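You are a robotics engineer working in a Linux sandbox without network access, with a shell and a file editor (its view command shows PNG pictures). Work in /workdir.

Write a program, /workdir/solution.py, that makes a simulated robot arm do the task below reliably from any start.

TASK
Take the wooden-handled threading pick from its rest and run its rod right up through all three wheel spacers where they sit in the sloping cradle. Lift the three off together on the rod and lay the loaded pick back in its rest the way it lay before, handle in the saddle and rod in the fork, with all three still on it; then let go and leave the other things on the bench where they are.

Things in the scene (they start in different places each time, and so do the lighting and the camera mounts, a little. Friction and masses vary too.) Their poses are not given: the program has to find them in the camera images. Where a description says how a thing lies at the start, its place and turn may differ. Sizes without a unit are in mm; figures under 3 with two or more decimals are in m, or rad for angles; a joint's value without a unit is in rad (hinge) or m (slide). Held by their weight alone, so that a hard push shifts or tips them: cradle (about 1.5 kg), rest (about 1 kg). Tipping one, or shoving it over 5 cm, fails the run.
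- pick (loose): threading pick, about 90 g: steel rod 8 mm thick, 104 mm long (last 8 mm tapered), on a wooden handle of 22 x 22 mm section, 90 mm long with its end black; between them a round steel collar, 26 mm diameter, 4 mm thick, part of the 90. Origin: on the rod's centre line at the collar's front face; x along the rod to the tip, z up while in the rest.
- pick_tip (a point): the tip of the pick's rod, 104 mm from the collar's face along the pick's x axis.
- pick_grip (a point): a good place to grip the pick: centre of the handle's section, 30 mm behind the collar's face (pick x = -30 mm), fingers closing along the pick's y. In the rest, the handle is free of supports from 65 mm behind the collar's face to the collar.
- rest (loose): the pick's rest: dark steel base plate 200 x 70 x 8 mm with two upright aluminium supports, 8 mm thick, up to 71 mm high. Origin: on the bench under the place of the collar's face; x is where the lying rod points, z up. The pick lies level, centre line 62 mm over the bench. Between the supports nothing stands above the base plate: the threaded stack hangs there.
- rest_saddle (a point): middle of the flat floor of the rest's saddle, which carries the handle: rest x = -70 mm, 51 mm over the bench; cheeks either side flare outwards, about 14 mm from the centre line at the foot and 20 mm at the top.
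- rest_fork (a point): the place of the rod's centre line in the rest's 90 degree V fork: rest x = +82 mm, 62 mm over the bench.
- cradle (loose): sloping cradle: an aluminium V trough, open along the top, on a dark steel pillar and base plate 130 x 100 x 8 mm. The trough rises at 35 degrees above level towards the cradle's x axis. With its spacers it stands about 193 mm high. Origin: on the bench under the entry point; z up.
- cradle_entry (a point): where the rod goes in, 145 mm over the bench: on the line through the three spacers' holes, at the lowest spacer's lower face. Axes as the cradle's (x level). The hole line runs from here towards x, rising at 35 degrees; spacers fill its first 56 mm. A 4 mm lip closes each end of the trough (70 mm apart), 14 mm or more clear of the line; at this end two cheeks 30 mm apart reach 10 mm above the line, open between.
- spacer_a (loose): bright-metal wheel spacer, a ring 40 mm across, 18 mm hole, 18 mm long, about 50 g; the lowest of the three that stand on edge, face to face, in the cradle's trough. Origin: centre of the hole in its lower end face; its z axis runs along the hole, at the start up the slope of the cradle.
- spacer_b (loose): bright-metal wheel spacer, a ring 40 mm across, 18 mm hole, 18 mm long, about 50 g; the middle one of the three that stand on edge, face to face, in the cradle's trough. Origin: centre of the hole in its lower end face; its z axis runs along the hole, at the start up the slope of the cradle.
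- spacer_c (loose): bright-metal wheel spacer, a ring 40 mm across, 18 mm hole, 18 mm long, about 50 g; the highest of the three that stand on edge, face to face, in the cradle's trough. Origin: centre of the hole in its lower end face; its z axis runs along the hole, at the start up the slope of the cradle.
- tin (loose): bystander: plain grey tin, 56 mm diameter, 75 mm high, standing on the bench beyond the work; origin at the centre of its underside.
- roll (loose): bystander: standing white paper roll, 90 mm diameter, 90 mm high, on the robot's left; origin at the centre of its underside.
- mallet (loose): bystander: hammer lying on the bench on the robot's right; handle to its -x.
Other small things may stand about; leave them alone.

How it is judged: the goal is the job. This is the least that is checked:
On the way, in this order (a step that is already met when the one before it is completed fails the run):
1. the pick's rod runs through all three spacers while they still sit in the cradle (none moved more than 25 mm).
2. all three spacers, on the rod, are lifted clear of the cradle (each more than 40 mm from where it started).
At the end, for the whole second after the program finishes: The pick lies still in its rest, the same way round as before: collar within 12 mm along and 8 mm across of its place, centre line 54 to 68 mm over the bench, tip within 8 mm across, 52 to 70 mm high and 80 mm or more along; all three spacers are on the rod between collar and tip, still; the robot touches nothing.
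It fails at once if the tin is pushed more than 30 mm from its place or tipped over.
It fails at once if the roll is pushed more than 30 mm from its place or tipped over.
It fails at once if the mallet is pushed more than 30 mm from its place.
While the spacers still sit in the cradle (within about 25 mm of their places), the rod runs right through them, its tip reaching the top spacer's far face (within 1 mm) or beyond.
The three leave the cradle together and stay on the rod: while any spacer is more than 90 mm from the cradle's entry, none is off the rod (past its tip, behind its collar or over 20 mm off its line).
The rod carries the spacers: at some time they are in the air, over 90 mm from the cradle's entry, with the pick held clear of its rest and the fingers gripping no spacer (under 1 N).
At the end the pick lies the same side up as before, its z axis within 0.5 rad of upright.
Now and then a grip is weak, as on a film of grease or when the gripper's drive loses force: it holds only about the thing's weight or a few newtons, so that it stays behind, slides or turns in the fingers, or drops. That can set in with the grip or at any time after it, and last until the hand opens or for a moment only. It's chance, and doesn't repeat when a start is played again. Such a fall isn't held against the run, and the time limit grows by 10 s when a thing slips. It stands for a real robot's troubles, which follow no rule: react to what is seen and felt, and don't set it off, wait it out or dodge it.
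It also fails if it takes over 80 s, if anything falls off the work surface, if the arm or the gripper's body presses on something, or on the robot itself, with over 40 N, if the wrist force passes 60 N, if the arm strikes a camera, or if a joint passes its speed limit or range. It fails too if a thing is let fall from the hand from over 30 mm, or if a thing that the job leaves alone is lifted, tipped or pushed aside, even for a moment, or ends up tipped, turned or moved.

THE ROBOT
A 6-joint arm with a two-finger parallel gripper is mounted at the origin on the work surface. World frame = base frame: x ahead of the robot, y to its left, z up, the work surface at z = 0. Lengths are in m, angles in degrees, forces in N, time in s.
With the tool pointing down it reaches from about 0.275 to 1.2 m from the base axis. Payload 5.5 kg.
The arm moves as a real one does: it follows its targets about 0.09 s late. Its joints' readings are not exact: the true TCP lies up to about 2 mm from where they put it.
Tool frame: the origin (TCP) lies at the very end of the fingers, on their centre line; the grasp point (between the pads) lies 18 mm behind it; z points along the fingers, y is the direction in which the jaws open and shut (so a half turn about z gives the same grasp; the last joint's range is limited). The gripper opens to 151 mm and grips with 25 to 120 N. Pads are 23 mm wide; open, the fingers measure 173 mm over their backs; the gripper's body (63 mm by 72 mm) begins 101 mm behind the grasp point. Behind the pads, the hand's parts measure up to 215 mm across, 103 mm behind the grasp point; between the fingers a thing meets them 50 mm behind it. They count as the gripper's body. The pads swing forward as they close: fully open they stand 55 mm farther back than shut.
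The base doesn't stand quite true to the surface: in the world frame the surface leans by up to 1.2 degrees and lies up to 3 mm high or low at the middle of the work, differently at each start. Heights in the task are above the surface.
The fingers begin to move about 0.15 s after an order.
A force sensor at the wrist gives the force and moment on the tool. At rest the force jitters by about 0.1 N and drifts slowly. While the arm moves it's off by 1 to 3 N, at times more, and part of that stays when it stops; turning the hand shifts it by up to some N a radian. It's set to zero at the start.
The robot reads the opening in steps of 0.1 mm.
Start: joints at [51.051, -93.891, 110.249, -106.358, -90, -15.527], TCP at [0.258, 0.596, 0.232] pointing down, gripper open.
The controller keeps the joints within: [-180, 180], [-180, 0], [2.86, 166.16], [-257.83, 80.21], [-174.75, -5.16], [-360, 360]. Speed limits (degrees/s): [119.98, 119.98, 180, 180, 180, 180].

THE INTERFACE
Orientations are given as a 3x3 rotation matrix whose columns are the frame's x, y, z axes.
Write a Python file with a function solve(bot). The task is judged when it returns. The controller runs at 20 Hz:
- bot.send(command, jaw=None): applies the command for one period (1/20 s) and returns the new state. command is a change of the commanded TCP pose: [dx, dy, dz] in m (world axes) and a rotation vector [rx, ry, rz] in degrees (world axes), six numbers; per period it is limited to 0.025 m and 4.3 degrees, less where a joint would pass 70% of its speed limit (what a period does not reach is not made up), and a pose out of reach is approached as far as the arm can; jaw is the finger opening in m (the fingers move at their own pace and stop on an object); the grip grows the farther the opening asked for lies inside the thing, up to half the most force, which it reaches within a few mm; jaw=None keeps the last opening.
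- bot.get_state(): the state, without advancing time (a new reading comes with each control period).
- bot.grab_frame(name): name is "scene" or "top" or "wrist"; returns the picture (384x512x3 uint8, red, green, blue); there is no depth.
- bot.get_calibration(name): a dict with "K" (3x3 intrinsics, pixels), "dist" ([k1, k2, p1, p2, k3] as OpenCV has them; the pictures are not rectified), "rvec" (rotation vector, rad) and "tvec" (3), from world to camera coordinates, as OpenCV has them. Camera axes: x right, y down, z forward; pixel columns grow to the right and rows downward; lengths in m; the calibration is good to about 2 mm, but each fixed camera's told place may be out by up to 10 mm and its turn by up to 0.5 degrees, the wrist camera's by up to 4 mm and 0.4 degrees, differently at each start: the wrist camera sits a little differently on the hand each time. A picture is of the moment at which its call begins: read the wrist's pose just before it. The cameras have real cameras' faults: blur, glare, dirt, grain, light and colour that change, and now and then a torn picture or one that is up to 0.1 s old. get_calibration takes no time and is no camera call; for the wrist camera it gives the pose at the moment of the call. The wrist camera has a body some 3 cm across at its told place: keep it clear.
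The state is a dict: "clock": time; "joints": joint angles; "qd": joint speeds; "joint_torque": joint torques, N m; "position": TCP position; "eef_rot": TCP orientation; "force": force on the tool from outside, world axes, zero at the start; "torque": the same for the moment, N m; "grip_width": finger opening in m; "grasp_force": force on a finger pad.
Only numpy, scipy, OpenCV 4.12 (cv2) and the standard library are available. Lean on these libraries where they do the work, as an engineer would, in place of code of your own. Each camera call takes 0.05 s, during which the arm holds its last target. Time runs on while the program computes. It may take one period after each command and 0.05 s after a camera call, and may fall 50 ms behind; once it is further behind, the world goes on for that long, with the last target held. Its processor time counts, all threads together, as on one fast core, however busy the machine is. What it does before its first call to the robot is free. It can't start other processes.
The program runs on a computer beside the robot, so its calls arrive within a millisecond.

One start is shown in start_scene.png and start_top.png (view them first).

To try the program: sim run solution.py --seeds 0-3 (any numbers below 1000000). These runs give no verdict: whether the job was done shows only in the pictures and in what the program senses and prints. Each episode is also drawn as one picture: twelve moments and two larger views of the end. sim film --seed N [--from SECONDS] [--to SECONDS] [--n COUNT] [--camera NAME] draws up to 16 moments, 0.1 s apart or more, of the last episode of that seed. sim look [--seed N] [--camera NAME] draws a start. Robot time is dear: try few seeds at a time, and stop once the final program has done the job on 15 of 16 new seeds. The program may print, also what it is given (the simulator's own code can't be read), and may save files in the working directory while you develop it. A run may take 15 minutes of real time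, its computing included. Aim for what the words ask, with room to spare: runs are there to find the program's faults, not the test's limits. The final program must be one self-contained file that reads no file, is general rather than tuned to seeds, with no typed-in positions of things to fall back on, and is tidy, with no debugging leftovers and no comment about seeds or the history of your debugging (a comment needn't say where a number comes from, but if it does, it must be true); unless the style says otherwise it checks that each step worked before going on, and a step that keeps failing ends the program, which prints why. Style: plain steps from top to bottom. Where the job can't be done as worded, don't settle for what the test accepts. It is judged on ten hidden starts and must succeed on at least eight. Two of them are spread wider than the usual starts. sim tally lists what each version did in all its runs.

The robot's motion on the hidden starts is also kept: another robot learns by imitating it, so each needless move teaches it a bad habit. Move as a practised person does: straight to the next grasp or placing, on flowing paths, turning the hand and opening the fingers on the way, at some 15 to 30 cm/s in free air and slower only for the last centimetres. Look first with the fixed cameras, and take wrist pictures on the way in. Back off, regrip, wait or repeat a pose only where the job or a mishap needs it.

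View /workdir/start_scene.png

View /workdir/start_top.png

```bash
cd /workdir; ls -la; sim --help; sim run --help; sim look --help; sim film --help; nproc; python3 -c "import cv2,scipy,numpy;print(cv2.__version__,scipy.__version__,numpy.__version__)"
```

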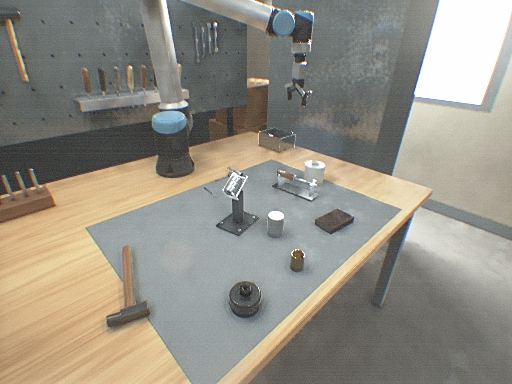

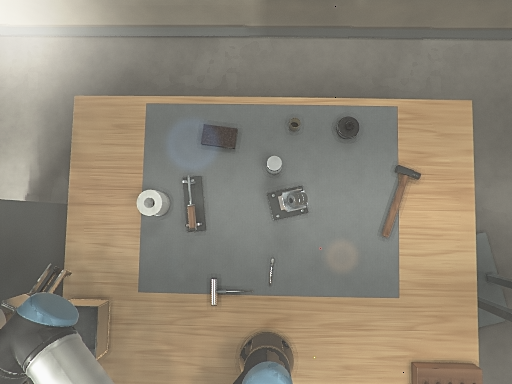

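```text
total 560
drwxr-xr-x  3 agent agent   4096 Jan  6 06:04 .
drwxr-xr-x 23 root  root    4096 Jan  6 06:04 ..
drwxr-xr-x  2 agent agent   4096 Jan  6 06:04 pics
-rw-r--r--  1 agent agent 336034 Jan  1  1970 start_scene.png
-rw-r--r--  1 agent agent 218134 Jan  1  1970 start_top.png
usage: sim [-h] {run,look,film,tally} ...

positional arguments:
  {run,look,film,tally}

options:
  -h, --help            show this help message and exit
usage: sim run [-h] [--seeds SEEDS] [--film] program

positional arguments:
  program

options:
  -h, --help     show this help message and exit
  --seeds SEEDS
  --film
usage: sim look [-h] [--seed SEED] [--camera CAMERA]

options:
  -h, --help       show this help message and exit
  --seed SEED
  --camera CAMERA
usage: sim film [-h] [--seed SEED] [--from START] [--to STOP] [--n N]
                [--camera CAMERA]

options:
  -h, --help       show this help message and exit
  --seed SEED
  --from START
  --to STOP
  --n N
  --camera CAMERA
4
4.12.0 1.16.1 2.3.5
```

```bash
cd /workdir; for s in 0 1 2 3; do sim look --seed $s; done; sim look --seed 0 --camera wrist; ls -la pics; sim tally
```

```text
picture: /workdir/pics/look_1.png
picture: /workdir/pics/look_2.png
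picture: /workdir/pics/look_3.png
picture: /workdir/pics/look_4.png
picture: /workdir/pics/look_5.png
total 1520
drwxr-xr-x 2 agent agent   4096 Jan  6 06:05 .
drwxr-xr-x 3 agent agent   4096 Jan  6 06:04 ..
-rw-r--r-- 1 agent agent 507960 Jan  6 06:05 look_1.png
-rw-r--r-- 1 agent agent 258825 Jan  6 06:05 look_2.png
-rw-r--r-- 1 agent agent 253206 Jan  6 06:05 look_3.png
-rw-r--r-- 1 agent agent 249097 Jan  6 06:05 look_4.png
-rw-r--r-- 1 agent agent 267767 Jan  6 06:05 look_5.png
no runs yet
```

View /workdir/pics/look_1.png

View /workdir/pics/look_2.png

View /workdir/pics/look_5.png

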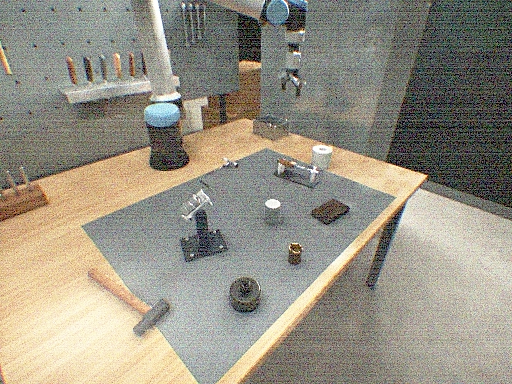

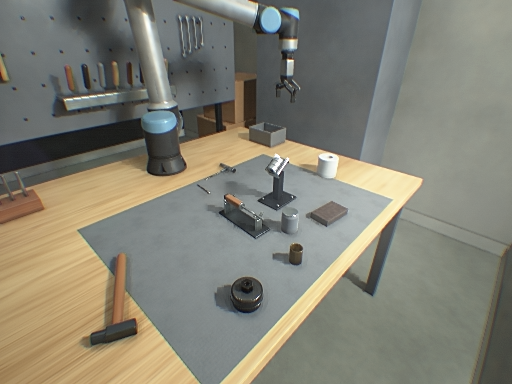

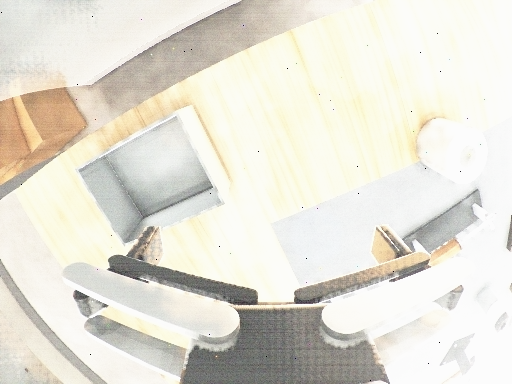

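```bash
cd /workdir; mkdir -p dev data; cat > dev/probe0.py <<'E'
import numpy as np, pickle, time, os
def solve(bot):
    d={'state':bot.get_state(),'cal':{},'img':{}}
    for n in ['scene','top','wrist']:
        d['cal'][n]=bot.get_calibration(n)
        d['img'][n]=[bot.grab_frame(n) for _ in range(3)]
    print(d['state']); print(d['cal'])
    k=len([f for f in os.listdir('/workdir/data') if f.startswith('p0')])
    pickle.dump(d,open('/workdir/data/p0_%d.pkl'%time.time_ns(),'wb'))
E
time sim run dev/probe0.py --seeds 0-1; ls data; sim tally
```

```text
seed 0: ran (1.75 s)
  peaks (forces smoothed over 0.04 s; joint_speed as a share of its limit): {'wrist_N': 0.04, 'joint_speed': 0.0}
  printed:
    {'clock': 0.0, 'joints': array([  51.05030002,  -93.89071262,  110.24899989, -106.3580667 ,
            -90.00014552,  -15.52777781]), 'qd': array([ 0.02311161, -0.03710638, -0.10265214, -0.01140905, -0.1388501 ,
            0.01889004]), 'joint_torque': array([-3.15511084e-03, -4.12025200e+01, -4.70354346e+01, -4.53166750e+00,
           -2.14597915e-02,  1.28594971e-02]), 'position': array([0.25839077, 0.59644671, 0.23200661]), 'eef_rot': array([[ 3.97499007e-01,  9.17602604e-01, -4.44892304e-07],
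           [ 9.17602604e-01, -3.97499007e-01, -4.59048887e-06],
           [-4.38908879e-06,  1.41648043e-06, -1.00000000e+00]]), 'force': array([0., 0., 0.]), 'torque': array([-4.79992086e-05, -6.75364200e-04,  4.08534828e-04]), 'grasp_force': 0.0, 'grip_width': 0.150837}
    {'scene': {'K': array([[270.992,   0.   , 253.124],
           [  0.   , 270.256, 185.908],
           [  0.   ,   0.   ,   1.   ]]), 'dist': array([ 0.057, -0.05 ,  0.   ,  0.   ,  0.   ]), 'rvec': array([ 1.97824364,  0.81186139, -0.44943792]), 'tvec': array([-0.41525206, -0.10430961,  1.36320671])}, 'top': {'K': array([[345.12      ,   0.        , 263.21733333],
           [  0.        , 344.74666667, 191.98      ],
           [  0.        ,   0.        ,   1.        ]]), 'dist': array([-5.457e-02,  6.415e-02,  2.800e-04, -1.000e-05, -2.073e-02]), 'rvec': array([ 2.15937577, -2.18242011,  0.0885269 ]), 'tvec': array([-0.00509683,  0.5998542 ,  1.21009037])}, 'wrist': {'K': array([[277.8  ,   0.   , 255.5  ],
           [  0.   , 280.016, 191.5  ],
           [  0.   ,   0.   ,   1.   ]]), 'dist': array([-0.19559,  0.02   ,  0.     ,  0.     ,  0.     ]), 'rvec': array([-2.71846161,  0.5637375 ,  0.10367306]), 'tvec': array([0.00798099, 0.53236864, 0.69607744])}}
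seed 1: ran (1.75 s)
  peaks (forces smoothed over 0.04 s; joint_speed as a share of its limit): {'wrist_N': 0.03, 'joint_speed': 0.0}
  printed:
    {'clock': 0.0, 'joints': array([  51.05059198,  -93.89044454,  110.24859249, -106.35835583,
            -90.00006876,  -15.52701589]), 'qd': array([-0.02985647,  0.00178465, -0.10797104,  0.0422147 ,  0.02393212,
            0.09716727]), 'joint_torque': array([-8.71609885e-01, -3.96053363e+01, -4.73257011e+01, -4.58841108e+00,
           -1.06696256e-03,  3.02586392e-02]), 'position': array([0.25839123, 0.59645322, 0.23200903]), 'eef_rot': array([[ 3.97506534e-01,  9.17599344e-01,  3.21396821e-06],
           [ 9.17599344e-01, -3.97506534e-01,  2.06714530e-06],
           [ 3.17438453e-06,  2.12743136e-06, -1.00000000e+00]]), 'force': array([0., 0., 0.]), 'torque': array([0.00782786, 0.00521827, 0.00294962]), 'grasp_force': 0.0, 'grip_width': 0.150837}
    {'scene': {'K': array([[270.992,   0.   , 253.124],
           [  0.   , 270.256, 185.908],
           [  0.   ,   0.   ,   1.   ]]), 'dist': array([ 0.057, -0.05 ,  0.   ,  0.   ,  0.   ]), 'rvec': array([ 1.94932094,  0.77264171, -0.46632364]), 'tvec': array([-0.42873656, -0.0889124 ,  1.35706888])}, 'top': {'K': array([[345.12      ,   0.        , 263.21733333],
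           [  0.        , 344.74666667, 191.98      ],
           [  0.        ,   0.        ,   1.        ]]), 'dist': array([-5.457e-02,  6.415e-02,  2.800e-04, -1.000e-05, -2.073e-02]), 'rvec': array([ 2.15484489, -2.19883143,  0.08830023]), 'tvec': array([0.02040697, 0.59156958, 1.23071068])}, 'wrist': {'K': array([[277.8  ,   0.   , 255.5  ],
           [  0.   , 280.016, 191.5  ],
           [  0.   ,   0.   ,   1.   ]]), 'dist': array([-0.19559,  0.02   ,  0.     ,  0.     ,  0.     ]), 'rvec': array([-2.71846174,  0.56373791,  0.10367306]), 'tvec': array([0.0079792 , 0.53236767, 0.69608102])}}
2 run
p0_1799215563457437341.pkl
p0_1799215563626348407.pkl
version 1, dev/probe0.py: 2 runs, on seeds 0-1; peak wrist force 0 N, highest fall 0 mm, largest shift of a thing to be left alone 0 mm
The program as it stands hasn't run.

real	0m22.604s
user	0m0.041s
sys	0m0.007s
```

```bash
cd /workdir; cat > dev/a.py <<'E'
import pickle,glob,numpy as np,cv2
np.set_printoptions(precision=4,suppress=True)
ims=[]
for f in sorted(glob.glob('data/p0*')):
    d=pickle.load(open(f,'rb'));s=d['state']
    for n,c in d['cal'].items():
        R=cv2.Rodrigues(c['rvec'])[0];p=-R.T@c['tvec'];print(n,p)
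    print(s['eef_rot'].T@(p-s['position']));print(s['eef_rot'].T@R.T)
    ims.append(np.hstack([d['img'][n][0] for n in ['scene','top','wrist']]))
cv2.imwrite('pics/t.png',np.vstack(ims)[...,::-1])
E
python3 dev/a.py; for s in 0 1 2 3 4 5 6 7 8 9 10 11; do sim look --seed $s --camera top; done; ls pics
```

View /workdir/pics/t.png

```text
scene [ 1.149  -0.5918  0.6092]
top [ 0.4881 -0.0218  1.2592]
wrist [0.2895 0.6903 0.4558]
[ 0.0984 -0.0088 -0.2238]
[[ 0.0001 -0.932  -0.3624]
 [ 1.     -0.0004  0.0014]
 [-0.0015 -0.3624  0.932 ]]
scene [ 1.1627 -0.6046  0.5621]
top [0.4863 0.0057 1.2761]
wrist [0.2895 0.6903 0.4558]
[ 0.0984 -0.0087 -0.2238]
[[ 0.0001 -0.932  -0.3624]
 [ 1.     -0.0004  0.0014]
 [-0.0015 -0.3624  0.932 ]]
picture: /workdir/pics/look_6.png
picture: /workdir/pics/look_7.png
picture: /workdir/pics/look_8.png
picture: /workdir/pics/look_9.png
picture: /workdir/pics/look_10.png
picture: /workdir/pics/look_11.png
picture: /workdir/pics/look_12.png
picture: /workdir/pics/look_13.png
picture: /workdir/pics/look_14.png
picture: /workdir/pics/look_15.png
picture: /workdir/pics/look_16.png
picture: /workdir/pics/look_17.png
look_1.png
look_10.png
look_11.png
look_12.png
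look_13.png
look_14.png
look_15.png
look_16.png
look_17.png
look_2.png
look_3.png
look_4.png
look_5.png
look_6.png
look_7.png
look_8.png
look_9.png
t.png
```

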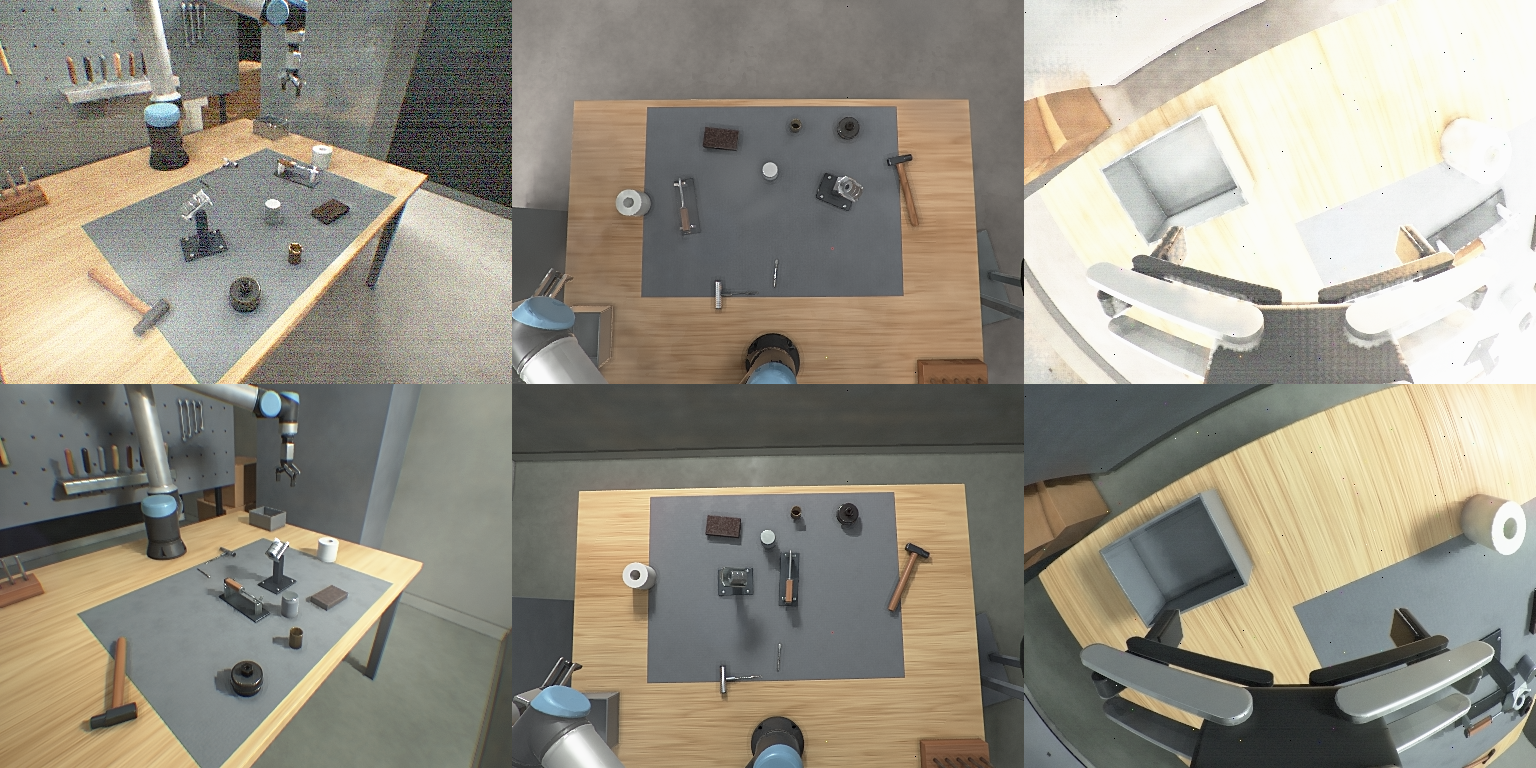

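```bash
cd /workdir; cat > dev/a.py <<'E'
import numpy as np,cv2
ims=[cv2.resize(cv2.imread(f'pics/look_{i}.png')[90:300,120:420],None,fx=2,fy=2,interpolation=cv2.INTER_CUBIC) for i in range(6,18)]
cv2.imwrite('pics/t.png',np.vstack([np.hstack(ims[i:i+3]) for i in range(0,12,3)]))
E
python3 dev/a.py
```

View /workdir/pics/t.png

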